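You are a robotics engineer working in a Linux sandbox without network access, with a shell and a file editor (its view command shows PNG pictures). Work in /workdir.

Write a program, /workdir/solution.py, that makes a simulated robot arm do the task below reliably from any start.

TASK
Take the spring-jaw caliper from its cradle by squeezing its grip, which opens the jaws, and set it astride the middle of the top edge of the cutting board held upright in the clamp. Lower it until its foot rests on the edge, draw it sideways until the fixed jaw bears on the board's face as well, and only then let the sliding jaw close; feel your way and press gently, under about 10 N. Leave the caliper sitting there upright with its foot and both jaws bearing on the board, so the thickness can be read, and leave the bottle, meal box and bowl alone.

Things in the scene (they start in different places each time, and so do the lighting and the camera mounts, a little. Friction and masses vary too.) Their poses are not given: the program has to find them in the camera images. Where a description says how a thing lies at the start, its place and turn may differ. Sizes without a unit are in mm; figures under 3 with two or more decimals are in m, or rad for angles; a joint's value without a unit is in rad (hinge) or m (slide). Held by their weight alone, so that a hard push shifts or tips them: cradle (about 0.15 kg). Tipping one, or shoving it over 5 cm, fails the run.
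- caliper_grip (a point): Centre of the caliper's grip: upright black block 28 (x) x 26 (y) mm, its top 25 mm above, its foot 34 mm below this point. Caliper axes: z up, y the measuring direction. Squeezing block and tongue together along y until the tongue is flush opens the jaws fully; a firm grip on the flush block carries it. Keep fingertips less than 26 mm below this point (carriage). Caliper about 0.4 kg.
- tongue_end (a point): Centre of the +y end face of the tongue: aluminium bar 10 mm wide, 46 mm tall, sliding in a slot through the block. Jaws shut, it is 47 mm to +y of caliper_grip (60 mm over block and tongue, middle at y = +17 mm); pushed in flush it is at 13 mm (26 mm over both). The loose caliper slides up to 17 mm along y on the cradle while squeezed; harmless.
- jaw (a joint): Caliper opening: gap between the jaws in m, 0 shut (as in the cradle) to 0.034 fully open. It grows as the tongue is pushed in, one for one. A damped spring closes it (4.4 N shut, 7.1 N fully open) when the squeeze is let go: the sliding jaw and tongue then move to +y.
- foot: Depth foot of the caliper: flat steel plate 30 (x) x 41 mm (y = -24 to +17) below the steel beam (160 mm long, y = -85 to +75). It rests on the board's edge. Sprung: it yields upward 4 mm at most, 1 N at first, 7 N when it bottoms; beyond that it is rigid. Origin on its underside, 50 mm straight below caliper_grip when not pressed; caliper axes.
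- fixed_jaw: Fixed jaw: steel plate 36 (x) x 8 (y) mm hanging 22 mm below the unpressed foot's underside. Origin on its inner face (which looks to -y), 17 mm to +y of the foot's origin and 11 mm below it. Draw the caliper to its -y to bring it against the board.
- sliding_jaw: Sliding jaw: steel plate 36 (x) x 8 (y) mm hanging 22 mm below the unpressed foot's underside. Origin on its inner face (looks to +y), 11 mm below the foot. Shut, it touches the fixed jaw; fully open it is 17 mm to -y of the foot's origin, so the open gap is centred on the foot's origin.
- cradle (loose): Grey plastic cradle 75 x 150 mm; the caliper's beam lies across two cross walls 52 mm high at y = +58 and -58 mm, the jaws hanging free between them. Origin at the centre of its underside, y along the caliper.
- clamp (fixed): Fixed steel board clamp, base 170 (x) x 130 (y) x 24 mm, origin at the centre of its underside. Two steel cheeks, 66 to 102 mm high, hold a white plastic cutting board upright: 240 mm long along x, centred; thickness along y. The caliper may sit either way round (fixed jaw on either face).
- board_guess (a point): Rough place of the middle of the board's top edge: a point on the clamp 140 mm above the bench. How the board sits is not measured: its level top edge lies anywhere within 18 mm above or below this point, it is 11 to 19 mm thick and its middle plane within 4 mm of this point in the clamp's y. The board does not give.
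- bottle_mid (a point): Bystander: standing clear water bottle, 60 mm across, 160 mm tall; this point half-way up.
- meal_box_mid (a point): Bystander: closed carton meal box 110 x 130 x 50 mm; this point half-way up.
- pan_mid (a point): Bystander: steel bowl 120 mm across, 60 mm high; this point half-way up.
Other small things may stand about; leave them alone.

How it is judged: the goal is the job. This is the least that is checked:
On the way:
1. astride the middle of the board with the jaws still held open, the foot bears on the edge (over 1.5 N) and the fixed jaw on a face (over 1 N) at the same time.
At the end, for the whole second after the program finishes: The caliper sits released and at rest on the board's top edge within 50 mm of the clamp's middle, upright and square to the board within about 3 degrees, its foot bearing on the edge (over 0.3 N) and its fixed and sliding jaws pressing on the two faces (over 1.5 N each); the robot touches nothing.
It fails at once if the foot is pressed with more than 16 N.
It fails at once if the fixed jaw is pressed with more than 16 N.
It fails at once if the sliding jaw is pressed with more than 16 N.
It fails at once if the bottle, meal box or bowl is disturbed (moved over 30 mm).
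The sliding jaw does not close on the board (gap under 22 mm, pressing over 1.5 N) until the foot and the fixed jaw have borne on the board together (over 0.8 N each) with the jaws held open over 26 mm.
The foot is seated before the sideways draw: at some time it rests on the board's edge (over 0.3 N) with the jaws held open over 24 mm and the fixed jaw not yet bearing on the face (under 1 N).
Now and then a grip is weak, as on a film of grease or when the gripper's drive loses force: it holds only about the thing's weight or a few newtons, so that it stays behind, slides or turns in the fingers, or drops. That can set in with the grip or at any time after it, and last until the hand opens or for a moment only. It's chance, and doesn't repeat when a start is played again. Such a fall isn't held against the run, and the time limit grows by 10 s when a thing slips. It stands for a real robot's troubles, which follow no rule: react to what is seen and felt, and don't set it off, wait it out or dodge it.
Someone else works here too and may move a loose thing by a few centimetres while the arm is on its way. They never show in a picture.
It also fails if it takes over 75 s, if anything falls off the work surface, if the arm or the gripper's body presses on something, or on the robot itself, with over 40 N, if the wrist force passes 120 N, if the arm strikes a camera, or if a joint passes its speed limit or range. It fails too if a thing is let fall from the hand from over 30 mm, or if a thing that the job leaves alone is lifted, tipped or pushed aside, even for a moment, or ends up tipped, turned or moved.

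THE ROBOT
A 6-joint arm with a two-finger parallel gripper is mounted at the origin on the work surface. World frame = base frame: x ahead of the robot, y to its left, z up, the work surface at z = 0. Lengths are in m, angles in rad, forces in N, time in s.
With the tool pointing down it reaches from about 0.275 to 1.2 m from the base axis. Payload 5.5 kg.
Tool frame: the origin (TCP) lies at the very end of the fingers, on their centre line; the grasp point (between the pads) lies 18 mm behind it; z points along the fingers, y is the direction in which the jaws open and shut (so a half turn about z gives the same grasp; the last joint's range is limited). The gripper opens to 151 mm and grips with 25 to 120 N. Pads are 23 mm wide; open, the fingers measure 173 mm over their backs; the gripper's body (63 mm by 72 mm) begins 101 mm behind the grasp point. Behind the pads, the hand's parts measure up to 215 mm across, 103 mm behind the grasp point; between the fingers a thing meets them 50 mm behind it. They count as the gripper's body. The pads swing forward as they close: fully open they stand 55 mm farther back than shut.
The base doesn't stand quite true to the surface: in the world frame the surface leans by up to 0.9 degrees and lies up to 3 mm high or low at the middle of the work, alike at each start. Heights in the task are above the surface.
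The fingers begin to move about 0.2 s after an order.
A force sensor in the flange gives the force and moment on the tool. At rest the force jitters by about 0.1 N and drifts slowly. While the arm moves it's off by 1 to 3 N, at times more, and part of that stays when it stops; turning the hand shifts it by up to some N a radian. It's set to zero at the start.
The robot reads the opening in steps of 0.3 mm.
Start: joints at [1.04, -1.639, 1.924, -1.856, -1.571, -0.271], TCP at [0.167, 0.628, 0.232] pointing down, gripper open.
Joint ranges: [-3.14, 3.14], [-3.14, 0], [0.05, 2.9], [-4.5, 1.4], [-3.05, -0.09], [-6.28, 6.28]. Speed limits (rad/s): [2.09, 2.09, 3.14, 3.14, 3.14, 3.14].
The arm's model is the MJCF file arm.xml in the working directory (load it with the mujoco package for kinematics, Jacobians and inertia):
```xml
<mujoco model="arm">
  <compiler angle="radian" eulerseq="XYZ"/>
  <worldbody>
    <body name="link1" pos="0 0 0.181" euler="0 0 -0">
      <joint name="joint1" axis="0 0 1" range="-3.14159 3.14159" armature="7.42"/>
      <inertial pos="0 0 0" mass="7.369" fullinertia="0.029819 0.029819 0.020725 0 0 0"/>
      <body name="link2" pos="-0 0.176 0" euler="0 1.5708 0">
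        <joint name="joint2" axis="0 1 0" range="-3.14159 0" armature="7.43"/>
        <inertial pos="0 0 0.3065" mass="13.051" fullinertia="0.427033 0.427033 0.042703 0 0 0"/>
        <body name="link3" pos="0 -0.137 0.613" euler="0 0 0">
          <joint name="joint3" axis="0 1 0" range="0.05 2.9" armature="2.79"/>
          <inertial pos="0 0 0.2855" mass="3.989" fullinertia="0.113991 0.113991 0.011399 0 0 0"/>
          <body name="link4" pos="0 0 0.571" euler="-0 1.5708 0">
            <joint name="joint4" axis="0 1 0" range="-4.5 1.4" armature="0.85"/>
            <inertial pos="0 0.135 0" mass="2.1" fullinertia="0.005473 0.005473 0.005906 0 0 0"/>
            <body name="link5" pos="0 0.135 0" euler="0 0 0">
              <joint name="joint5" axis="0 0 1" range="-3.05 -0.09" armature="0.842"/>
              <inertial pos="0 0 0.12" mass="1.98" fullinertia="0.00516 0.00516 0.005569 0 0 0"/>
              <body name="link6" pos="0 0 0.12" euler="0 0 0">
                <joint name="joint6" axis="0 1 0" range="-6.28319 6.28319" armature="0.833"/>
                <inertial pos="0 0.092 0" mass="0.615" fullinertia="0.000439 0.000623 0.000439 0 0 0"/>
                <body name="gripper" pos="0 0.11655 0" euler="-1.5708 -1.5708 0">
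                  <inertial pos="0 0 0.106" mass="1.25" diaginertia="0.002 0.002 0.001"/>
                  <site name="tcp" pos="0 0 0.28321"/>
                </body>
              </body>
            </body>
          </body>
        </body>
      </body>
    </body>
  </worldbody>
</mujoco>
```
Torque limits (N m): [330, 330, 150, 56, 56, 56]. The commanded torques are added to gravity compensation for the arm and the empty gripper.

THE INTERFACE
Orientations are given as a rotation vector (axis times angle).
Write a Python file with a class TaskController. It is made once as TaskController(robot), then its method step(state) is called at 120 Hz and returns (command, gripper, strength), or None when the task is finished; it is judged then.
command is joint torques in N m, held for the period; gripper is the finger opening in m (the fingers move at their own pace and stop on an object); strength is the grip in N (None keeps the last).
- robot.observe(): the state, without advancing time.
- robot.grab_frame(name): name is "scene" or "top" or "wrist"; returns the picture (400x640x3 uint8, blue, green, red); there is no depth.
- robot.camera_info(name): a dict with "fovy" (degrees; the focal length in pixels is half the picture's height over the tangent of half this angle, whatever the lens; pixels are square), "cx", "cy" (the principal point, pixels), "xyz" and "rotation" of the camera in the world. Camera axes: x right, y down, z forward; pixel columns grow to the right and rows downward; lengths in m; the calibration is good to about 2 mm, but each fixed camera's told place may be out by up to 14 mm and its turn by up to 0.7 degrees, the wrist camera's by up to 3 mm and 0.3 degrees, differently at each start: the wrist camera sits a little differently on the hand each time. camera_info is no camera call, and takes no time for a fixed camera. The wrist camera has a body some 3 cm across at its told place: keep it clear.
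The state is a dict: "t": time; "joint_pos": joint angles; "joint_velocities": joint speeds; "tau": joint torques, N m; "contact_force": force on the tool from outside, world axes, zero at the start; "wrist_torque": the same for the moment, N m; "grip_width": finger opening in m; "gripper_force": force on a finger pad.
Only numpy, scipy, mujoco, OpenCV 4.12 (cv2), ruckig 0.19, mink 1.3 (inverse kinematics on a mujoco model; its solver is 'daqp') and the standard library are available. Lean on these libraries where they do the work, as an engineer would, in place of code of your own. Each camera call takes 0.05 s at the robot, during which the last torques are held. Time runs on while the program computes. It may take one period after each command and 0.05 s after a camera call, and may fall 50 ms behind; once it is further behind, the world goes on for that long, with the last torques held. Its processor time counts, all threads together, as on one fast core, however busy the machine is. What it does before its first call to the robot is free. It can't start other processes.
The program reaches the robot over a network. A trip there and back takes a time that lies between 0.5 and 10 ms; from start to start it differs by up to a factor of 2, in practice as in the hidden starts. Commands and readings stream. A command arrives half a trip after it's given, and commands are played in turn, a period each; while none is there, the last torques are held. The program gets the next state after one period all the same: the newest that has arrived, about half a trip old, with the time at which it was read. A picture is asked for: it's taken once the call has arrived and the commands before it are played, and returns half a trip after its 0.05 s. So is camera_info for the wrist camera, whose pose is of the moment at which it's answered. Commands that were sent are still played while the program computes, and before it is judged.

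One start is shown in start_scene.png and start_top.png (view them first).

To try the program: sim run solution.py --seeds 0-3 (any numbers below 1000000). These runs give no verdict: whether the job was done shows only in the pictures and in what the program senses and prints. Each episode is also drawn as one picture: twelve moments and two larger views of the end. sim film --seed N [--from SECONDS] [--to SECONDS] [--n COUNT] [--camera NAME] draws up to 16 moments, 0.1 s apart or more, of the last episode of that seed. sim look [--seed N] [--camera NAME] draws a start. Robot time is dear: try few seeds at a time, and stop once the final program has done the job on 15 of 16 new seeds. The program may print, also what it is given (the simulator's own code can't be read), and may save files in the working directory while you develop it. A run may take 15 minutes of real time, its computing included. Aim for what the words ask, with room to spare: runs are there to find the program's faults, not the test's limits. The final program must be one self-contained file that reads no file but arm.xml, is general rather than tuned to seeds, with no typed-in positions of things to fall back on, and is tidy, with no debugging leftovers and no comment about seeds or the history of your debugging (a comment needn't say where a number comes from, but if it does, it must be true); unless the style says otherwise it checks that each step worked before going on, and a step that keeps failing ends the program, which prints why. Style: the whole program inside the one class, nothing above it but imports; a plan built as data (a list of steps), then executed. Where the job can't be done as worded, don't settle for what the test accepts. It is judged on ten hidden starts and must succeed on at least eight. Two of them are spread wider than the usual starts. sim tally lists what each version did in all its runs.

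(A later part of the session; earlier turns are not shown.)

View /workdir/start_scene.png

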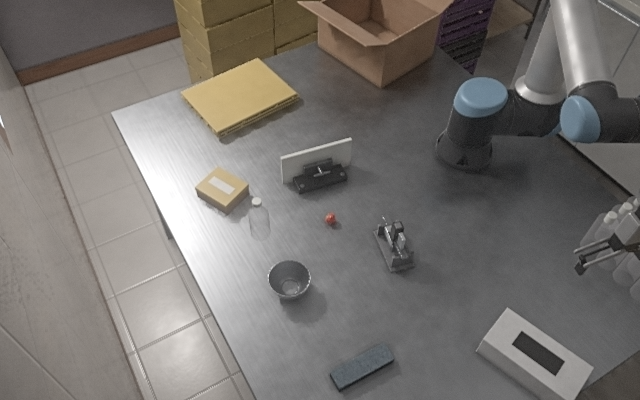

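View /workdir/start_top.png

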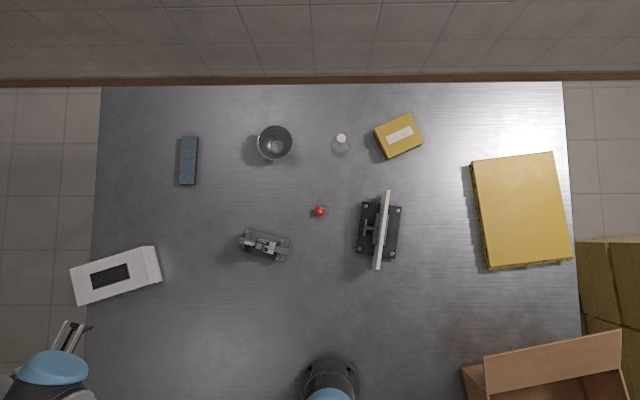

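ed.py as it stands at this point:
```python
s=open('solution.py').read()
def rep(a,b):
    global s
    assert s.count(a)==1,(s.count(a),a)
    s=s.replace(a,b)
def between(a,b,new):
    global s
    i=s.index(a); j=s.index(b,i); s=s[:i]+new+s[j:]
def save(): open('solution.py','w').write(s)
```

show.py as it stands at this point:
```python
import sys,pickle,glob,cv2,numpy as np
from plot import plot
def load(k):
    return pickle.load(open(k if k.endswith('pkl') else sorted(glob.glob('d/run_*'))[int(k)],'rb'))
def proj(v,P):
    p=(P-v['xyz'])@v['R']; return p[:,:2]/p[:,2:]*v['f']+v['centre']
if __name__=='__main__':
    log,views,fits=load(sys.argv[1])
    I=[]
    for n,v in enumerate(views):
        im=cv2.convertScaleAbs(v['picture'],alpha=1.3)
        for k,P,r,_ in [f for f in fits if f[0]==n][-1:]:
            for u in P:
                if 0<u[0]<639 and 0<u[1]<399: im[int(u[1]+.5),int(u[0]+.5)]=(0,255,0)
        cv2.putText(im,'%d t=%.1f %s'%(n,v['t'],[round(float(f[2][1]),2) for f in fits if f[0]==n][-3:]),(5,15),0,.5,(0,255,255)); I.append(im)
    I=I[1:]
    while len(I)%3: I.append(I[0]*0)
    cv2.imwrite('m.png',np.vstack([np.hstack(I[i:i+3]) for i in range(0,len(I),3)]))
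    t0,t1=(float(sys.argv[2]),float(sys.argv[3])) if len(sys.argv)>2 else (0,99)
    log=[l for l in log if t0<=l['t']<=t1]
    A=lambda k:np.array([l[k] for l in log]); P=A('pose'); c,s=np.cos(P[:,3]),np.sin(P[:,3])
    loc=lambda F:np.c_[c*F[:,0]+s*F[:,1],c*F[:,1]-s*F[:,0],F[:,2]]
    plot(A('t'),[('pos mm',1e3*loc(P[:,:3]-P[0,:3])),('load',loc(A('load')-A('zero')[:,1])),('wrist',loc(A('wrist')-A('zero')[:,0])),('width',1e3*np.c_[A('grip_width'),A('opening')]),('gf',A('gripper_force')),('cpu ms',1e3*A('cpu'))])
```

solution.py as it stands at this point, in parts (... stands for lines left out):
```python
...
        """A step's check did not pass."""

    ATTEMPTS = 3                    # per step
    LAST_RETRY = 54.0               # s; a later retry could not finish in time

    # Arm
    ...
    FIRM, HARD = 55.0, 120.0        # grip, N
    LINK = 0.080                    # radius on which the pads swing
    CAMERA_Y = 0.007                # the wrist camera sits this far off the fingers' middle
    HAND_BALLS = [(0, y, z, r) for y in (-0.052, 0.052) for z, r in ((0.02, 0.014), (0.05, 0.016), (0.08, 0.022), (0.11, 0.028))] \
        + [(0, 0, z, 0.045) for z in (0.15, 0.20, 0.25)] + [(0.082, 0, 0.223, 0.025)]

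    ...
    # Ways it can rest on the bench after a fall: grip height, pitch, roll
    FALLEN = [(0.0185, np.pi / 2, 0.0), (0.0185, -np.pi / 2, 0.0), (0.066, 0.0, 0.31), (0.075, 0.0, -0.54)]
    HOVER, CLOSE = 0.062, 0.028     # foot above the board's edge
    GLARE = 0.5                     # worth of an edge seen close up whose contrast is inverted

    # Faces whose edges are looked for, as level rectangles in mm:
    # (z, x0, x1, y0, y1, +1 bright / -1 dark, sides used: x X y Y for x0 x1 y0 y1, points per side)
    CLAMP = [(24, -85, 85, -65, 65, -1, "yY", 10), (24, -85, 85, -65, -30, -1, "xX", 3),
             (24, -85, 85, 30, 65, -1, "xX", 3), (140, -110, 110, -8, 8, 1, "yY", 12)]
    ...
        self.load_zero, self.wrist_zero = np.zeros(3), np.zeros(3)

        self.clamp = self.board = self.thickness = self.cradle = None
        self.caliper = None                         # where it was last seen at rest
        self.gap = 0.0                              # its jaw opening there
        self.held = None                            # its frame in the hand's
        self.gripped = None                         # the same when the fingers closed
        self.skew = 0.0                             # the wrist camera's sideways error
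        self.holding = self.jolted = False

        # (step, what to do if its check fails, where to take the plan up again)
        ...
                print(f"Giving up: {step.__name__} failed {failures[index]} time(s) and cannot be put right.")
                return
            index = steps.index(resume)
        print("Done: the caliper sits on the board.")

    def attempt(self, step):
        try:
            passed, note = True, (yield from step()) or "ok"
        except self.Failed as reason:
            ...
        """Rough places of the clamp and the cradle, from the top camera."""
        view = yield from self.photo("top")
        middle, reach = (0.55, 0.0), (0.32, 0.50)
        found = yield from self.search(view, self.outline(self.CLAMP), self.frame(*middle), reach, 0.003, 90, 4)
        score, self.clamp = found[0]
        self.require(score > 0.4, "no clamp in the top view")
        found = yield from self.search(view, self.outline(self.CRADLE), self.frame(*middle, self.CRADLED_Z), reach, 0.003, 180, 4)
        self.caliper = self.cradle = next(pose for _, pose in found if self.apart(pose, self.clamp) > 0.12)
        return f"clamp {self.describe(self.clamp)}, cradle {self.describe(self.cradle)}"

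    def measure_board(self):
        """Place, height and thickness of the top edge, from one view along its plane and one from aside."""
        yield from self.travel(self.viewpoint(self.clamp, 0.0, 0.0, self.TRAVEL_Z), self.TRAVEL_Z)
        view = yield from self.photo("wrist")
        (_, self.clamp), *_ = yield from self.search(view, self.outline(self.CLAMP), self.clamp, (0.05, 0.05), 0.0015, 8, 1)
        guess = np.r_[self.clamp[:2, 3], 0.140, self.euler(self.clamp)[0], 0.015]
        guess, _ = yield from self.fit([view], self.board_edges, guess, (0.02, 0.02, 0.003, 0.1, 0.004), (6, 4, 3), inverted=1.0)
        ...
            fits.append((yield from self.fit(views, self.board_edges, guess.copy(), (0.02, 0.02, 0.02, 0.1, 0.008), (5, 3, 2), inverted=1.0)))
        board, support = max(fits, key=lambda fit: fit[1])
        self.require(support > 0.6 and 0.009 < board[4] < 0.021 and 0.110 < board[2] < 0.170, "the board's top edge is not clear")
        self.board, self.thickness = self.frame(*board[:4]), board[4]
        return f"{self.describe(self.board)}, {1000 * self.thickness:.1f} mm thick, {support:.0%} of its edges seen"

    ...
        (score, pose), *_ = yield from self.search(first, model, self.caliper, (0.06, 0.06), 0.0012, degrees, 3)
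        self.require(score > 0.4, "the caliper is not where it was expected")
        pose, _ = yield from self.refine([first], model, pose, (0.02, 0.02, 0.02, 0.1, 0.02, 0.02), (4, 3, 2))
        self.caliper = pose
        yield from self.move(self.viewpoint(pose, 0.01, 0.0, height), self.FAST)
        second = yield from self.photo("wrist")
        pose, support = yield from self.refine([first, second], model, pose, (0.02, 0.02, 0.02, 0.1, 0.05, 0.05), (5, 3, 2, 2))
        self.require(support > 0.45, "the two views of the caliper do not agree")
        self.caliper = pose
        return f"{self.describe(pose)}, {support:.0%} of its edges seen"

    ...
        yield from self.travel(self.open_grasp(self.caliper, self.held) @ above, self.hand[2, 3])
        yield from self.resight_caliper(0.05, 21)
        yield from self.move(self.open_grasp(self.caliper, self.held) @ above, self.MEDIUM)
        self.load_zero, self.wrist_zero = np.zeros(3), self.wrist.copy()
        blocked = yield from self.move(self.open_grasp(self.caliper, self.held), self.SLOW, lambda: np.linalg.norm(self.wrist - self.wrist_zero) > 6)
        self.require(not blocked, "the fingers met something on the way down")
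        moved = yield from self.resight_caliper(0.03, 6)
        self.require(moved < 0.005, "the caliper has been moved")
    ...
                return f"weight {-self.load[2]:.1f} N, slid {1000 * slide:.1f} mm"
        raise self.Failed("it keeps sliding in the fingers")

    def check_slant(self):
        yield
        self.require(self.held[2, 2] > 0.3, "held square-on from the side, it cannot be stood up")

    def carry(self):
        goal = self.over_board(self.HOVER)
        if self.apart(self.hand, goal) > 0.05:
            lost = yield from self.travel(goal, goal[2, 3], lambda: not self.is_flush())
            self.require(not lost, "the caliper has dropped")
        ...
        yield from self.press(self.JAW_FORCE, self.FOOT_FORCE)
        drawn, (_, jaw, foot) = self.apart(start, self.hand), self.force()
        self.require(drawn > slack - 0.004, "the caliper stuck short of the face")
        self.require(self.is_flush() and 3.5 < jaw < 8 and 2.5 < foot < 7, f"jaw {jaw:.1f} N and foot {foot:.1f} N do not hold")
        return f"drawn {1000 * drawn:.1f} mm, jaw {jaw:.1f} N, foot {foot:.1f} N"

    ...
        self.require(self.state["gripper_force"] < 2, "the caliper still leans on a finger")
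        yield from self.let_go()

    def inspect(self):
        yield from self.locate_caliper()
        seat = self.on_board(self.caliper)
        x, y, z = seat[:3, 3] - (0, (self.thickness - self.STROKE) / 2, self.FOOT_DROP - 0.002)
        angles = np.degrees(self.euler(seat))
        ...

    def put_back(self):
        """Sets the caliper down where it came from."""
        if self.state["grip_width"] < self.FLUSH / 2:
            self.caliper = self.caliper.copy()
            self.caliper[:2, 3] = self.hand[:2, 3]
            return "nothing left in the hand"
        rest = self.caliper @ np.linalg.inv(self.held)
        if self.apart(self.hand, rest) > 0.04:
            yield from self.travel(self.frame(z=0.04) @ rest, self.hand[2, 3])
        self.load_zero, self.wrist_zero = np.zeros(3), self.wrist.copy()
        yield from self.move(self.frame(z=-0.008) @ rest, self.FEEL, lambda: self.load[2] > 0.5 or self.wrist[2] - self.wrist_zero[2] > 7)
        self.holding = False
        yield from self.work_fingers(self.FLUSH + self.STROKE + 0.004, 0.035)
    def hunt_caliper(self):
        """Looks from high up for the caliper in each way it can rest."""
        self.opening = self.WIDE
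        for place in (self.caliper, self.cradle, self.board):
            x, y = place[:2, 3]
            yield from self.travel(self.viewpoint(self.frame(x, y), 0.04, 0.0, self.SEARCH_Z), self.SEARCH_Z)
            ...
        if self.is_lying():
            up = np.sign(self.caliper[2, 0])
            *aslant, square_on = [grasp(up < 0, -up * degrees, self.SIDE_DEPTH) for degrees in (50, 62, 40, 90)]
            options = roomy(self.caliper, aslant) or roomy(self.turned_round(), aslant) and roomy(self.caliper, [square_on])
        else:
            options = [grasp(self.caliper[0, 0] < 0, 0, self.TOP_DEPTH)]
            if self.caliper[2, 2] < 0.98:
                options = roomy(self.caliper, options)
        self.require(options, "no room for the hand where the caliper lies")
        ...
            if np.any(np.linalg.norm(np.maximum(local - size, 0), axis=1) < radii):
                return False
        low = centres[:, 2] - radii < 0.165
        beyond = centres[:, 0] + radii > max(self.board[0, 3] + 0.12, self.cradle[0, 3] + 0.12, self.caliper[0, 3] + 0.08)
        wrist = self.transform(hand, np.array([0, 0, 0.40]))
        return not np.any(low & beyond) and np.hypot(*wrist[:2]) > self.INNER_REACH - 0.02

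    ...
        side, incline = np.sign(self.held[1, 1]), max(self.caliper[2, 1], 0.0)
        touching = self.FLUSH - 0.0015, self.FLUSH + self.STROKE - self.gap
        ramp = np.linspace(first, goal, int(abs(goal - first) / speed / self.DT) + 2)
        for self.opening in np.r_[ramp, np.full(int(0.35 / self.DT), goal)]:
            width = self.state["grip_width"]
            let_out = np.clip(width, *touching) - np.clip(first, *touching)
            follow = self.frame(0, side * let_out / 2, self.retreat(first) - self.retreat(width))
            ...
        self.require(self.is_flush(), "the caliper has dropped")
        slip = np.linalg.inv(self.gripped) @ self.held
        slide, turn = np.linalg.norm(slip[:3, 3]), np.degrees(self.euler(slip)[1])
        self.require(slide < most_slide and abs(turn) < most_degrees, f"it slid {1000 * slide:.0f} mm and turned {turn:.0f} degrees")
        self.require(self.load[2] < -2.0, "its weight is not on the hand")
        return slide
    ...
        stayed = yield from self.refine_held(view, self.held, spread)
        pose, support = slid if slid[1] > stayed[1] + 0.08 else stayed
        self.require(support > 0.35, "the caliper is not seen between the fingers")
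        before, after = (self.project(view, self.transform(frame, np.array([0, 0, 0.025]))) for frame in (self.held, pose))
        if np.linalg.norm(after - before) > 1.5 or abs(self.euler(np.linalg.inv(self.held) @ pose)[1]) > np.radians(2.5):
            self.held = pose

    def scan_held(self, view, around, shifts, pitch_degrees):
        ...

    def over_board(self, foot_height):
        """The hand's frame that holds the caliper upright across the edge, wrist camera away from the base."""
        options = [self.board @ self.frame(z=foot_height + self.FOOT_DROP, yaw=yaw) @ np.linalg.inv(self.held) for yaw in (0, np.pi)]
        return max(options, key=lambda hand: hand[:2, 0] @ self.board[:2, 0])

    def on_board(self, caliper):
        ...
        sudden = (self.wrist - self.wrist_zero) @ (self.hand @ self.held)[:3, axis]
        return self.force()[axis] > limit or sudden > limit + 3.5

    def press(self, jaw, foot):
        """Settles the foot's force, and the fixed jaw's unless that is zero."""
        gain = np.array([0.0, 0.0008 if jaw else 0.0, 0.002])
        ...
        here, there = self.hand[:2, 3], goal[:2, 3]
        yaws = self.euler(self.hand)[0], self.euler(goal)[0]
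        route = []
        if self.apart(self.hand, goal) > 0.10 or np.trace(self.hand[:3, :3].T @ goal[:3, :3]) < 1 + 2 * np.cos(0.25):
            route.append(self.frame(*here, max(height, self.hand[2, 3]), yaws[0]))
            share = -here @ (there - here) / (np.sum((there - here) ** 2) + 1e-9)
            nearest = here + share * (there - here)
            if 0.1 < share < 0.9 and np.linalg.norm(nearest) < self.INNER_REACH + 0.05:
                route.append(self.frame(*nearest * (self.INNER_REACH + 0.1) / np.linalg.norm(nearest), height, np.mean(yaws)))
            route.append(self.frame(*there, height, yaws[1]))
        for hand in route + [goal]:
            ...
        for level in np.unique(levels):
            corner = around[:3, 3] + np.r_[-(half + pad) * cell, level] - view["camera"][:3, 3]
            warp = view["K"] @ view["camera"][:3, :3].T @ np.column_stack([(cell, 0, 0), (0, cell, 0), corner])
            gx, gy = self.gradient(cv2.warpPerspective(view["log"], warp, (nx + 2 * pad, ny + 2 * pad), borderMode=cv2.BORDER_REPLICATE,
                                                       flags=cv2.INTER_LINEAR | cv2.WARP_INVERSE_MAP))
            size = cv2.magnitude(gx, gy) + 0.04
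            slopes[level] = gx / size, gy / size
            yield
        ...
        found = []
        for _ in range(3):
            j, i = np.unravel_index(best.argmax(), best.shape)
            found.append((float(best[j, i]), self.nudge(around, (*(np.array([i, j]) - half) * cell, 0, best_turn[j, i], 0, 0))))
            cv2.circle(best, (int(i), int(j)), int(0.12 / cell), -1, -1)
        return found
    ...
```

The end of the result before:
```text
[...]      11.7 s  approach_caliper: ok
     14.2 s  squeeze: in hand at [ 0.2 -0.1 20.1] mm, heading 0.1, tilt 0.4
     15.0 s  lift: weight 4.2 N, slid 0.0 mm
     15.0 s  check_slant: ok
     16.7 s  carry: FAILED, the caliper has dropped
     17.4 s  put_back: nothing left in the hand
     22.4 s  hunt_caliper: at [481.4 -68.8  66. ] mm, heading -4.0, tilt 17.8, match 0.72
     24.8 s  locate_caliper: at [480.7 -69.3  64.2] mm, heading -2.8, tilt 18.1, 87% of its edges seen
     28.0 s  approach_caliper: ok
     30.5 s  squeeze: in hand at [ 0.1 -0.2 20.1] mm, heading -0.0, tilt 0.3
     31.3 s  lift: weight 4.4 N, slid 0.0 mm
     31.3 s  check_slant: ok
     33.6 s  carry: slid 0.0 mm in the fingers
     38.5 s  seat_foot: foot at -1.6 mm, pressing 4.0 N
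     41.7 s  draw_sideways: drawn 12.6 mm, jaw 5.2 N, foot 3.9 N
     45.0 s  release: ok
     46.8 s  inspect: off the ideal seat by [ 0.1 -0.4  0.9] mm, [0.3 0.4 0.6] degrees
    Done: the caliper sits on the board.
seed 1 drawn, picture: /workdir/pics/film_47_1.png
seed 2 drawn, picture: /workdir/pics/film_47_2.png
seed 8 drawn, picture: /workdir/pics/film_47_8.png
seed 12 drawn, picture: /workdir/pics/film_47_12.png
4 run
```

```bash
cd /workdir; python - <<'E'
from ed import *
rep("LAST_RETRY = 54.0 ","LAST_RETRY = 60.0 ")
between("    HAND_BALLS =","    # Caliper",'''    # Balls (x, y, z, radius) that enclose the open fingers, the gripper's body and the camera
    HAND_BALLS = [(0, -0.052, 0.02, 0.014), (0, -0.052, 0.05, 0.016), (0, -0.052, 0.08, 0.022), (0, -0.052, 0.11, 0.028),
                  (0, 0.052, 0.02, 0.014), (0, 0.052, 0.05, 0.016), (0, 0.052, 0.08, 0.022), (0, 0.052, 0.11, 0.028),
                  (0, 0, 0.15, 0.045), (0, 0, 0.20, 0.045), (0, 0, 0.25, 0.045), (0.082, 0, 0.223, 0.025)]

''')
rep("    GLARE = 0.5                     # worth of an edge seen close up whose contrast is inverted\n\n","\n    # Vision\n    GLARE = 0.5                     # worth of an edge seen close up whose contrast is inverted\n")
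rep("        self.caliper = None  ","        self.leads = []                             # places in the top view that look like the cradle\n        self.caliper = None  ")
rep("        self.holding = self.jolted = False","        self.holding = self.jolted = False          # jolted: the pad force gave way while holding")
between("        found = yield from self.search(view, self.outline(self.CLAMP), self.frame(*middle)","        return f\"clamp",'''        clamp, cradle = self.outline(self.CLAMP), self.outline(self.CRADLE)
        (score, self.clamp), *_ = yield from self.search(view, clamp, self.frame(*middle), reach, 0.003, 90, 4)
        self.require(score > 0.4, "no clamp in the top view")
        found = yield from self.search(view, cradle, self.frame(*middle, self.CRADLED_Z), reach, 0.003, 180, 4)
        self.leads = [pose for _, pose in found if self.apart(pose, self.clamp) > 0.12]
        self.require(self.leads, "no cradle in the top view")
        self.caliper = self.cradle = self.leads[0]
''')
between("        (_, self.clamp), *_ = yield from self.search(view, self.outline(self.CLAMP), self.clamp","        self.board, self.thickness = self.frame",'''        model = self.outline(self.CLAMP)
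        (_, self.clamp), *_ = yield from self.search(view, model, self.clamp, (0.05, 0.05), 0.0015, 8, 1)
        guess = np.r_[self.clamp[:2, 3], 0.140, self.euler(self.clamp)[0], 0.015]
        guess, _ = yield from self.fit([view], self.board_edges, guess, (0.02, 0.02, 0.003, 0.1, 0.004), (6, 4, 3), 1.0)
        views, fits, spread = [], [], (0.02, 0.02, 0.02, 0.1, 0.008)
        for aside in (0.0, 0.07):
            yield from self.move(self.viewpoint(self.frame(*guess[:4]), 0.0, aside, self.TRAVEL_Z), self.FAST)
            views.append((yield from self.photo("wrist")))
        for height in np.linspace(0.118, 0.162, 6):
            start = np.r_[guess[:2], height, guess[3:]]
            fits.append((yield from self.fit(views, self.board_edges, start, spread, (5, 3, 2), 1.0)))
        board, support = max(fits, key=lambda fit: fit[1])
        plausible = 0.110 < board[2] < 0.170 and 0.009 < board[4] < 0.021
        self.require(plausible and support > 0.6, "the board's top edge is not clear")
''')
rep('''        self.caliper = pose
        yield from self.move(self.viewpoint(pose, 0.01''','''        yield from self.move(self.viewpoint(pose, 0.01''')
rep('''        pose, support = yield from self.refine([first, second], model, pose, (0.02, 0.02, 0.02, 0.1, 0.05, 0.05), (5, 3, 2, 2))
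''','''        spread = (0.02, 0.02, 0.02, 0.1, 0.05, 0.05)
        pose, support = yield from self.refine([first, second], model, pose, spread, (5, 3, 2, 2))
''')
rep('''        self.load_zero, self.wrist_zero = np.zeros(3), self.wrist.copy()
        blocked = yield from self.move(self.open_grasp(self.caliper, self.held), self.SLOW, lambda: np.linalg.norm(self.wrist - self.wrist_zero) > 6)
''','''        blocked = yield from self.move(self.open_grasp(self.caliper, self.held), self.SLOW, self.bump_guard(3.0))
''')
rep('''        self.load_zero, self.wrist_zero = np.zeros(3), self.wrist.copy()
        yield from self.move(self.frame(z=-0.008) @ rest, self.FEEL, lambda: self.load[2] > 0.5 or self.wrist[2] - self.wrist_zero[2] > 7)
''','''        yield from self.move(self.frame(z=-0.008) @ rest, self.FEEL, self.bump_guard(0.5))
''')
rep("    def press(self",'''    def bump_guard(self, limit):
        """A test for a downward move: is the hand borne up by more than the limit, or struck?"""
        before = self.wrist.copy()
        return lambda: self.load[2] > limit or np.linalg.norm(self.wrist - before) > 7

    def press(self''')
rep("        for place in (self.caliper, self.cradle, self.board):","        for place in (self.caliper, self.board, *self.leads):")
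rep("        for self.opening in np.r_[ramp, np.full(int(0.35 / self.DT), goal)]:\n            width = ","        for opening in np.r_[ramp, np.full(int(0.35 / self.DT), goal)]:\n            self.opening, width = opening, ")
rep('''        print("Done: the caliper sits on the board.")
''','''        print("Done: the caliper sits on the board.")
        self.coasting = True
        yield
''')
rep('''    def check_slant(self):
        yield
''','''    def check_slant(self):
        yield from self.wait(self.DT)
''')
rep('''        if self.state["grip_width"] < self.FLUSH / 2:
            self.caliper = self.caliper.copy()
            self.caliper[:2, 3] = self.hand[:2, 3]
''','''        if self.state["grip_width"] < self.FLUSH / 2:
            self.caliper = self.frame(*self.hand[:2, 3])        # a place to start looking
''')
rep('''        self.require(self.is_flush() and 3.5 < jaw < 8 and 2.5 < foot < 7, f"jaw {jaw:.1f} N and foot {foot:.1f} N do not hold")''','''        self.require(self.is_flush(), "the jaws are no longer held open")
        self.require(3.5 < jaw < 8 and 2.5 < foot < 7, f"jaw {jaw:.1f} N and foot {foot:.1f} N do not hold")''')
rep('''        self.require(slide < most_slide and abs(turn) < most_degrees, f"it slid {1000 * slide:.0f} mm and turned {turn:.0f} degrees")''','''        self.require(slide < most_slide, f"it slid {1000 * slide:.0f} mm in the fingers")
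        self.require(abs(turn) < most_degrees, f"it turned {turn:.0f} degrees in the fingers")''')
between("        before, after = (self.project","            self.held = pose",'''        block_top = np.array([0, 0, 0.025])
        before, after = (self.project(view, self.transform(frame, block_top)) for frame in (self.held, pose))
        turn = np.degrees(self.euler(np.linalg.inv(self.held) @ pose)[1])
        if np.linalg.norm(after - before) > 1.5 or abs(turn) > 2.5:
''')
rep('''        options = [self.board @ self.frame(z=foot_height + self.FOOT_DROP, yaw=yaw) @ np.linalg.inv(self.held) for yaw in (0, np.pi)]
        return max(options, key''','''        seats = [self.board @ self.frame(z=foot_height + self.FOOT_DROP, yaw=yaw) for yaw in (0, np.pi)]
        return max((seat @ np.linalg.inv(self.held) for seat in seats), key''')
between("            gx, gy = self.gradient(cv2.warp","            size = cv2",'''            flat = cv2.warpPerspective(view["log"], warp, (nx + 2 * pad, ny + 2 * pad),
                                       flags=cv2.INTER_LINEAR | cv2.WARP_INVERSE_MAP, borderMode=cv2.BORDER_REPLICATE)
            gx, gy = self.gradient(flat)
''')
rep('''            found.append((float(best[j, i]), self.nudge(around, (*(np.array([i, j]) - half) * cell, 0, best_turn[j, i], 0, 0))))''','''            x, y = (np.array([i, j]) - half) * cell
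            found.append((float(best[j, i]), self.nudge(around, (x, y, 0, best_turn[j, i], 0, 0))))''')
rep('''        if self.apart(self.hand, goal) > 0.10 or np.trace(self.hand[:3, :3].T @ goal[:3, :3]) < 1 + 2 * np.cos(0.25):''','''        turn = Rotation.from_matrix(self.hand[:3, :3].T @ goal[:3, :3]).magnitude()
        if self.apart(self.hand, goal) > 0.10 or turn > 0.25:''')
rep('''                route.append(self.frame(*nearest * (self.INNER_REACH + 0.1) / np.linalg.norm(nearest), height, np.mean(yaws)))''','''                detour = nearest * (self.INNER_REACH + 0.1) / np.linalg.norm(nearest)
                route.append(self.frame(*detour, height, np.mean(yaws)))''')
rep('''            options = roomy(self.caliper, aslant) or roomy(self.turned_round(), aslant) and roomy(self.caliper, [square_on])
''','''            options = roomy(self.caliper, aslant)
            if not options and roomy(self.turned_round(), aslant):
                options = roomy(self.caliper, [square_on])
''')
rep('''        beyond = centres[:, 0] + radii > max(self.board[0, 3] + 0.12, self.cradle[0, 3] + 0.12, self.caliper[0, 3] + 0.08)
''','''        farthest = max(self.board[0, 3] + 0.12, self.cradle[0, 3] + 0.12, self.caliper[0, 3] + 0.08)
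        beyond = centres[:, 0] + radii > farthest
''')
rep("    def carry(self):\n",'    def carry(self):\n        """Brings the caliper over the board and sees how it hangs in the fingers by then."""\n')
rep("    def inspect(self):\n",'    def inspect(self):\n        """Measures how the released caliper sits on the board."""\n')
save()
E
awk 'length>125{print FILENAME": "FNR": "length}' solution.py; sed -n 1,345p solution.py
cat > redo.txt <<'E'

_B2=TaskController
class TaskController(_B2):
    _n=0
    def carry(s):
        s.strength=s.HARD
        return (yield from super().carry())
    def inspect(s):
        r=yield from super().inspect(); s._n+=1
        s.require(s._n>1,'staged '+r); return r
E
cat solution.py dev.txt redo.txt > dev.py; sim run dev.py --seeds 19; python show.py -1 20 60
```

View /workdir/m2.png

```text
solution.py: 375: 127
import itertools

import cv2
import mink
import mujoco
import numpy as np
import ruckig
from scipy.optimize import least_squares
from scipy.spatial.transform import Rotation


class TaskController:
    """Takes the spring-jaw caliper from its cradle and sets it astride the cutting board.

    Each step of the plan is a generator that yields once per control period.
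    Poses are 4x4 frames. The hand's frame sits at the TCP, with z back along the fingers
    and x towards the wrist camera; the caliper's sits at its grip point; the board's at
    the middle of its top edge.
    """

    class Failed(Exception):
        """A step's check did not pass."""

    ATTEMPTS = 3                    # per step
    LAST_RETRY = 60.0               # s; a later retry could not finish in time

    # Arm
    DT = 1 / 120
    OMEGA = 25.0                    # servo bandwidth, rad/s
    VISCOUS = 0.6                   # joint friction per unit of armature, 1/s
    JOINT_SPEEDS = (2.09, 2.09, 3.14, 3.14, 3.14, 3.14)
    INNER_REACH = 0.30
    TRAVEL_Z, LOOK_Z, SEARCH_Z = 0.27, 0.20, 0.36
    # Motion limits: m/s, m/s^2, rad/s
    FAST, MEDIUM, SLOW = (0.40, 1.2, 1.2), (0.15, 0.6, 0.8), (0.06, 0.5, 0.5)
    FEEL, DRAW, FOLLOW = (0.012, 0.2, 0.2), (0.005, 0.1, 0.2), (0.10, 2.0, 0.5)

    # Hand
    WIDE, OPEN = 0.151, 0.085
    FIRM, HARD = 55.0, 120.0        # grip, N
    LINK = 0.080                    # radius on which the pads swing
    CAMERA_Y = 0.007                # the wrist camera sits this far off the fingers' middle
    # Balls (x, y, z, radius) that enclose the open fingers, the gripper's body and the camera
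    HAND_BALLS = [(0, -0.052, 0.02, 0.014), (0, -0.052, 0.05, 0.016), (0, -0.052, 0.08, 0.022), (0, -0.052, 0.11, 0.028),
                  (0, 0.052, 0.02, 0.014), (0, 0.052, 0.05, 0.016), (0, 0.052, 0.08, 0.022), (0, 0.052, 0.11, 0.028),
                  (0, 0, 0.15, 0.045), (0, 0, 0.20, 0.045), (0, 0, 0.25, 0.045), (0.082, 0, 0.223, 0.025)]

    # Caliper
    FLUSH, STROKE = 0.026, 0.034    # width of the squeezed grip; travel of the jaw
    TOP_DEPTH, SIDE_DEPTH = 0.019, 0.007    # fingertips past the grip point
    FOOT_DROP = 0.050               # foot below the grip point
    CRADLED_Z = 0.094               # grip point above the bench
    FOOT_FORCE, JAW_FORCE = 4.0, 5.0
    # Ways it can rest on the bench after a fall: grip height, pitch, roll
    FALLEN = [(0.0185, np.pi / 2, 0.0), (0.0185, -np.pi / 2, 0.0), (0.066, 0.0, 0.31), (0.075, 0.0, -0.54)]
    HOVER, CLOSE = 0.062, 0.028     # foot above the board's edge

    # Vision
    GLARE = 0.5                     # worth of an edge seen close up whose contrast is inverted
    # Faces whose edges are looked for, as level rectangles in mm:
    # (z, x0, x1, y0, y1, +1 bright / -1 dark, sides used: x X y Y for x0 x1 y0 y1, points per side)
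    CLAMP = [(24, -85, 85, -65, 65, -1, "yY", 10), (24, -85, 85, -65, -30, -1, "xX", 3),
             (24, -85, 85, 30, 65, -1, "xX", 3), (140, -110, 110, -8, 8, 1, "yY", 12)]
    CRADLE = [(-88, -37.5, 37.5, -75, 75, -1, "xX", 8), (-88, -37.5, 37.5, -75, 75, -1, "yY", 4),
              (-34, -9, 9, -85, -42, 1, "xX", 5), (-34, -9, 9, 48, 75, 1, "xX", 3),
              (-30, -18, 18, -40, -19, 1, "xX", 2), (18, -4.5, 4.5, 22, 47, 1, "xX", 3),
              (18, -4.5, 4.5, 22, 47, 1, "y", 1), (25, -14, 14, -13, 13, -1, "y", 3)]
    HELD = [(25, -9, 9, -9, 9, 1, "xXyY", 8), (25, -13.5, 14, -13, 13, -1, "xX", 5),
            (-34, -8.7, 9, 25, 74, 1, "xX", 10), (-34, -6, 6, -84.5, 74.2, 1, "yY", 4),
            (-30, -18, 18, -74, -54, 1, "xXyY", 5), (-33, -18.3, 18.3, -52, -20, 1, "xX", 5),
            (-28, -4.5, 4, -52, -30, 1, "xX", 4)]
    # Lying with the caliper's -x up, so that its z runs along x here
    SIDE = [(14, -30, 25, -13, 13, -1, "y", 10), (14, -30, 25, -13, 13, -1, "X", 6),
            (4.5, -27, 18, 22, 47, 1, "yY", 9), (4.5, -27, 18, 22, 47, 1, "X", 5),
            (18.5, -53, -33, -40, 8, 1, "x", 9), (18.5, -53, -33, -18, 14, 1, "X", 7),
            (18.5, -53, -30, -40, 17, 1, "y", 4), (9, -42, -34, -85, -48, 1, "xX", 6),
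            (9, -42, -34, 30, 75, 1, "x", 6), (18, -72, -54, 9, 25, 1, "yY", 3)]

    def __init__(self, robot):
        self.robot = robot
        self.model = mujoco.MjModel.from_xml_path("arm.xml")
        self.data = mujoco.MjData(self.model)
        self.ik = mink.Configuration(self.model)
        self.ik_task = mink.FrameTask("tcp", "site", position_cost=1.0, orientation_cost=0.5)
        speeds = {f"joint{i + 1}": 0.85 * speed for i, speed in enumerate(self.JOINT_SPEEDS)}
        self.ik_limits = [mink.ConfigurationLimit(self.model), mink.VelocityLimit(self.model, speeds)]
        self.path = ruckig.Ruckig(6, self.DT)
        self.path_in, self.path_out = ruckig.InputParameter(6), ruckig.OutputParameter(6)

        self.state = robot.observe()
        self.q, self.qd = np.array(self.state["joint_pos"]), np.zeros(6)
        self.ik.update(self.q)
        self.hand = self.measured_hand()            # where the hand is being steered
        self.path_in.current_position = [*self.hand[:3, 3], *self.euler(self.hand)]
        self.aim(self.hand, self.FAST)
        self.opening, self.strength, self.coasting = self.WIDE, self.FIRM, False
        self.effort = np.zeros(6)                   # smoothed feedback torques
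        self.load = np.zeros(3)                     # outside force that those torques balance
        self.wrist = np.zeros(3)                    # smoothed flange sensor
        self.load_zero, self.wrist_zero = np.zeros(3), np.zeros(3)

        self.clamp = self.board = self.thickness = self.cradle = None
        self.leads = []                             # places in the top view that look like the cradle
        self.caliper = None                         # where it was last seen at rest
        self.gap = 0.0                              # its jaw opening there
        self.held = None                            # its frame in the hand's
        self.gripped = None                         # the same when the fingers closed
        self.skew = 0.0                             # the wrist camera's sideways error
        self.holding = self.jolted = False          # jolted: the pad force gave way while holding

        # (step, what to do if its check fails, where to take the plan up again)
        self.plan = [
            (self.survey, [], self.survey),
            (self.measure_board, [], self.measure_board),
            (self.locate_caliper, [self.hunt_caliper], self.locate_caliper),
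            (self.approach_caliper, [self.let_go], self.locate_caliper),
            (self.squeeze, [self.let_go], self.locate_caliper),
            (self.lift, [self.put_back, self.let_go, self.hunt_caliper], self.locate_caliper),
            (self.check_slant, [self.turn_round, self.put_back, self.let_go], self.locate_caliper),
            (self.carry, [self.put_back, self.let_go, self.hunt_caliper], self.locate_caliper),
            (self.seat_foot, [self.rise_from_board], self.carry),
            (self.draw_sideways, [self.rise_from_board], self.carry),
            (self.release, [self.let_go], self.locate_caliper),
            (self.inspect, [], self.locate_caliper),
        ]
        self.program = self.execute()

    # ------------------------------------------------------------------ execution

    def step(self, state):
        self.state = state
        self.wrist += 0.25 * (state["contact_force"] - self.wrist)
        if self.holding and state["gripper_force"] < 0.75 * self.FIRM:
            self.strength, self.jolted = self.HARD, True
        try:
            next(self.program)
        except StopIteration:
            return None
        return self.servo(), self.opening, self.strength

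    def execute(self):
        steps = [step for step, _, _ in self.plan]
        failures = [0] * len(steps)
        index = 0
        while index < len(steps):
            step, remedies, resume = self.plan[index]
            if (yield from self.attempt(step)):
                index += 1
                continue
            failures[index] += 1
            retry = failures[index] < self.ATTEMPTS and self.state["t"] < self.LAST_RETRY
            for remedy in remedies:
                retry = retry and (yield from self.attempt(remedy))
            if not retry:
                print(f"Giving up: {step.__name__} failed {failures[index]} time(s) and cannot be put right.")
                return
            index = steps.index(resume)
        print("Done: the caliper sits on the board.")
        self.coasting = True
        yield

    def attempt(self, step):
        try:
            passed, note = True, (yield from step()) or "ok"
        except self.Failed as reason:
            passed, note = False, f"FAILED, {reason}"
        print(f"{self.state['t']:5.1f} s  {step.__name__}: {note}")
        return passed

    def require(self, condition, reason):
        if not condition:
            raise self.Failed(reason)

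    # ------------------------------------------------------------------ steps

    def survey(self):
        """Rough places of the clamp and the cradle, from the top camera."""
        view = yield from self.photo("top")
        middle, reach = (0.55, 0.0), (0.32, 0.50)
        clamp, cradle = self.outline(self.CLAMP), self.outline(self.CRADLE)
        (score, self.clamp), *_ = yield from self.search(view, clamp, self.frame(*middle), reach, 0.003, 90, 4)
        self.require(score > 0.4, "no clamp in the top view")
        found = yield from self.search(view, cradle, self.frame(*middle, self.CRADLED_Z), reach, 0.003, 180, 4)
        self.leads = [pose for _, pose in found if self.apart(pose, self.clamp) > 0.12]
        self.require(self.leads, "no cradle in the top view")
        self.caliper = self.cradle = self.leads[0]
        return f"clamp {self.describe(self.clamp)}, cradle {self.describe(self.cradle)}"

    def measure_board(self):
        """Place, height and thickness of the top edge, from one view along its plane and one from aside."""
        yield from self.travel(self.viewpoint(self.clamp, 0.0, 0.0, self.TRAVEL_Z), self.TRAVEL_Z)
        view = yield from self.photo("wrist")
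        model = self.outline(self.CLAMP)
        (_, self.clamp), *_ = yield from self.search(view, model, self.clamp, (0.05, 0.05), 0.0015, 8, 1)
        guess = np.r_[self.clamp[:2, 3], 0.140, self.euler(self.clamp)[0], 0.015]
        guess, _ = yield from self.fit([view], self.board_edges, guess, (0.02, 0.02, 0.003, 0.1, 0.004), (6, 4, 3), 1.0)
        views, fits, spread = [], [], (0.02, 0.02, 0.02, 0.1, 0.008)
        for aside in (0.0, 0.07):
            yield from self.move(self.viewpoint(self.frame(*guess[:4]), 0.0, aside, self.TRAVEL_Z), self.FAST)
            views.append((yield from self.photo("wrist")))
        for height in np.linspace(0.118, 0.162, 6):
            start = np.r_[guess[:2], height, guess[3:]]
            fits.append((yield from self.fit(views, self.board_edges, start, spread, (5, 3, 2), 1.0)))
        board, support = max(fits, key=lambda fit: fit[1])
        plausible = 0.110 < board[2] < 0.170 and 0.009 < board[4] < 0.021
        self.require(plausible and support > 0.6, "the board's top edge is not clear")
        self.board, self.thickness = self.frame(*board[:4]), board[4]
        return f"{self.describe(self.board)}, {1000 * self.thickness:.1f} mm thick, {support:.0%} of its edges seen"

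    def locate_caliper(self):
        """Full pose of the resting caliper, from two wrist views."""
        self.opening = self.OPEN
        height = max(self.LOOK_Z, self.caliper[2, 3] + 0.09)
        yield from self.travel(self.viewpoint(self.caliper, -0.06, 0.0, height), max(height, self.TRAVEL_Z))
        first = yield from self.photo("wrist")
        model = self.caliper_model()
        degrees = 12 if self.gap else 180           # astride the board it can only sit square
        (score, pose), *_ = yield from self.search(first, model, self.caliper, (0.06, 0.06), 0.0012, degrees, 3)
        self.require(score > 0.4, "the caliper is not where it was expected")
        pose, _ = yield from self.refine([first], model, pose, (0.02, 0.02, 0.02, 0.1, 0.02, 0.02), (4, 3, 2))
        yield from self.move(self.viewpoint(pose, 0.01, 0.0, height), self.FAST)
        second = yield from self.photo("wrist")
        spread = (0.02, 0.02, 0.02, 0.1, 0.05, 0.05)
        pose, support = yield from self.refine([first, second], model, pose, spread, (5, 3, 2, 2))
        self.require(support > 0.45, "the two views of the caliper do not agree")
        self.caliper = pose
        return f"{self.describe(pose)}, {support:.0%} of its edges seen"

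    def approach_caliper(self):
        """Brings the open fingers round block and tongue, looking again in case they have been moved."""
        self.held = self.choose_grasp()
        above = self.frame(z=0.055)
        yield from self.travel(self.open_grasp(self.caliper, self.held) @ above, self.hand[2, 3])
        yield from self.resight_caliper(0.05, 21)
        yield from self.move(self.open_grasp(self.caliper, self.held) @ above, self.MEDIUM)
        blocked = yield from self.move(self.open_grasp(self.caliper, self.held), self.SLOW, self.bump_guard(3.0))
        self.require(not blocked, "the fingers met something on the way down")
        moved = yield from self.resight_caliper(0.03, 6)
        self.require(moved < 0.005, "the caliper has been moved")

    def squeeze(self):
        """Pushes the tongue in while the block stays where it is, then grips."""
        self.strength = self.FIRM
        jammed = yield from self.work_fingers(self.FLUSH - 0.007, 0.035)
        self.require(not jammed, "squeezing presses the caliper against something")
        self.opening = 0.0
        self.require(self.is_flush(), f"the fingers stopped at {1000 * self.state['grip_width']:.0f} mm")
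        if not self.is_lying():
            view = yield from self.photo_in_hand()
            across = np.arange(-0.006, 0.0061, 0.0005)
            pose = yield from self.scan_held(view, self.held, itertools.product(across, across, [0]), (-2, 0, 2))
            self.held, support = yield from self.refine_held(view, pose, (0.005, 0.005, 2e-4, 0.005, 0.05, 0.005))
            self.require(support > 0.35, "the caliper is not seen between the fingers")
            self.skew = self.held[1, 3]
        self.gripped, self.holding, self.jolted = self.held, True, False
        return f"in hand {self.describe(self.held)}"

    def lift(self):
        """Lifts a little first, so that a weak grip shows while the caliper can still be put back."""
        slide = 0.0
        for _ in range(2):
            yield from self.move(self.frame(z=0.014) @ self.hand, self.FAST)
            before, slide = slide, (yield from self.check_hold(0.010, 8))
            if slide - before < 0.001:
                return f"weight {-self.load[2]:.1f} N, slid {1000 * slide:.1f} mm"
        raise self.Failed("it keeps sliding in the fingers")

    def check_slant(self):
        yield from self.wait(self.DT)
        self.require(self.held[2, 2] > 0.3, "held square-on from the side, it cannot be stood up")

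    def carry(self):
        """Brings the caliper over the board and sees how it hangs in the fingers by then."""
        goal = self.over_board(self.HOVER)
        if self.apart(self.hand, goal) > 0.05:
            lost = yield from self.travel(goal, goal[2, 3], lambda: not self.is_flush())
            self.require(not lost, "the caliper has dropped")
        else:
            yield from self.move(goal, self.MEDIUM)
        slide = yield from self.check_hold(0.030, 25)
        return f"slid {1000 * slide:.1f} mm in the fingers"

    def seat_foot(self):
        """Lowers the open jaws astride the board until the foot bears on its edge."""
        yield from self.tare()
        yield from self.move(self.over_board(self.HOVER - 0.005), self.MEDIUM)
        touched = yield from self.move(self.over_board(self.CLOSE), self.SLOW, lambda: self.feels(2, 2.5))
        touched = touched or (yield from self.move(self.over_board(-0.014), self.FEEL, lambda: self.feels(2, 2.0)))
        self.require(touched, "no edge under the foot")
        self.require(self.is_flush(), "the caliper has dropped")
        yield from self.press(0.0, self.FOOT_FORCE)
        if not self.is_lying():
            yield from self.track_held()
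        seat = self.on_board(self.hand @ self.held)
        height, pitch = seat[2, 3] - self.FOOT_DROP, np.degrees(self.euler(seat)[1])
        self.require(self.force()[2] > 2.5, "the foot does not bear")
        self.require(abs(height) < 0.011, f"stopped {1000 * height:.0f} mm above the edge")
        self.require(abs(pitch) < 4, f"the caliper has turned {pitch:.0f} degrees in the fingers")
        return f"foot at {1000 * height:.1f} mm, pressing {self.force()[2]:.1f} N"

    def draw_sideways(self):
        """Draws the caliper to its -y until the fixed jaw bears on the face."""
        start, slack = self.hand, (self.STROKE - self.thickness) / 2
        goal = start @ self.held @ self.frame(y=-slack - 0.010) @ np.linalg.inv(self.held)
        touched = yield from self.move(goal, self.DRAW, lambda: self.feels(1, self.JAW_FORCE - 0.5))
        self.require(touched, "no face against the fixed jaw")
        yield from self.press(self.JAW_FORCE, self.FOOT_FORCE)
        drawn, (_, jaw, foot) = self.apart(start, self.hand), self.force()
        self.require(drawn > slack - 0.004, "the caliper stuck short of the face")
        self.require(self.is_flush(), "the jaws are no longer held open")
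        self.require(3.5 < jaw < 8 and 2.5 < foot < 7, f"jaw {jaw:.1f} N and foot {foot:.1f} N do not hold")
        return f"drawn {1000 * drawn:.1f} mm, jaw {jaw:.1f} N, foot {foot:.1f} N"

    def release(self):
        """Lets the tongue out slowly while the other finger keeps the block upright."""
        self.holding, self.gap = False, self.thickness
        self.caliper = self.hand @ self.held
        yield from self.work_fingers(self.FLUSH + self.STROKE - self.gap + 0.008, 0.018)
        self.require(self.state["gripper_force"] < 2, "the caliper still leans on a finger")
        yield from self.let_go()

    def inspect(self):
        """Measures how the released caliper sits on the board."""
        yield from self.locate_caliper()
        seat = self.on_board(self.caliper)
        x, y, z = seat[:3, 3] - (0, (self.thickness - self.STROKE) / 2, self.FOOT_DROP - 0.002)
        angles = np.degrees(self.euler(seat))
        report = f"off the ideal seat by {np.round(1000 * np.r_[x, y, z], 1)} mm, {angles.round(1)} degrees"
        self.require(abs(x) < 0.03 and abs(y) < 0.003 and abs(z) < 0.008 and max(abs(angles)) < 3, report)
        return report

    # ------------------------------------------------------------------ remedies

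    def let_go(self):
        self.holding, self.opening = False, self.OPEN
        yield from self.wait(0.3 + (self.OPEN - self.state["grip_width"]) / 0.13)
        yield from self.move(self.hand @ self.frame(z=0.06), self.MEDIUM)

    def rise_from_board(self):
        yield from self.move(self.frame(z=self.HOVER) @ self.hand, self.SLOW)

    def turn_round(self):
        self.caliper = self.turned_round()
        yield from self.travel(self.frame(z=0.015) @ self.caliper @ np.linalg.inv(self.held), self.LOOK_Z)

seed 19: ran (53.08 s, 0.23 s of it while the program computed)
  peaks (forces smoothed over 0.04 s; joint_speed as a share of its limit): {'wrist_N': 6.46, 'joint_speed': 0.52}
  printed:
    d/run_1799222856485_1500.pkl
      0.6 s  survey: clamp at [ 583. -180.    0.] mm, heading -22.0, tilt 0.0, cradle at [553. 225.  94.] mm, heading 16.0, tilt 0.0
      5.5 s  measure_board: at [ 575.7 -195.7  134. ] mm, heading -22.9, tilt 0.0, 15.6 mm thick, 99% of its edges seen
      8.8 s  locate_caliper: at [543.4 215.3  95.9] mm, heading 14.9, tilt 0.6, 93% of its edges seen
     11.3 s  approach_caliper: ok
     13.8 s  squeeze: in hand at [-0.1  1.  20. ] mm, heading -0.0, tilt 0.1
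     14.6 s  lift: weight 3.7 N, slid 0.0 mm
     14.6 s  check_slant: ok
     17.5 s  carry: slid 0.0 mm in the fingers
     22.2 s  seat_foot: foot at 0.5 mm, pressing 4.0 N
     25.1 s  draw_sideways: drawn 11.1 mm, jaw 5.1 N, foot 3.7 N
     28.4 s  release: ok
     30.1 s  inspect: FAILED, staged off the ideal seat by [ 0.  -0.5  1. ] mm, [0.3 0.1 0.3] degrees
     31.8 s  locate_caliper: at [ 571.9 -204.5  182.7] mm, heading -22.6, tilt 0.4, 92% of its edges seen
     34.3 s  approach_caliper: ok
     36.8 s  squeeze: in hand at [ 0.1  0.9 20. ] mm, heading -0.1, tilt 0.3
     37.6 s  lift: weight 3.8 N, slid 0.0 mm
     37.6 s  check_slant: ok
     38.8 s  carry: slid 0.0 mm in the fingers
     43.6 s  seat_foot: foot at -0.8 mm, pressing 4.1 N
     46.5 s  draw_sideways: drawn 11.2 mm, jaw 5.2 N, foot 4.1 N
     49.8 s  release: ok
     51.5 s  inspect: off the ideal seat by [ 0.3 -0.5  0.9] mm, [0.2 0.3 0.3] degrees
    Done: the caliper sits on the board.
seed 19 drawn, picture: /workdir/pics/film_48_19.png
1 run
```

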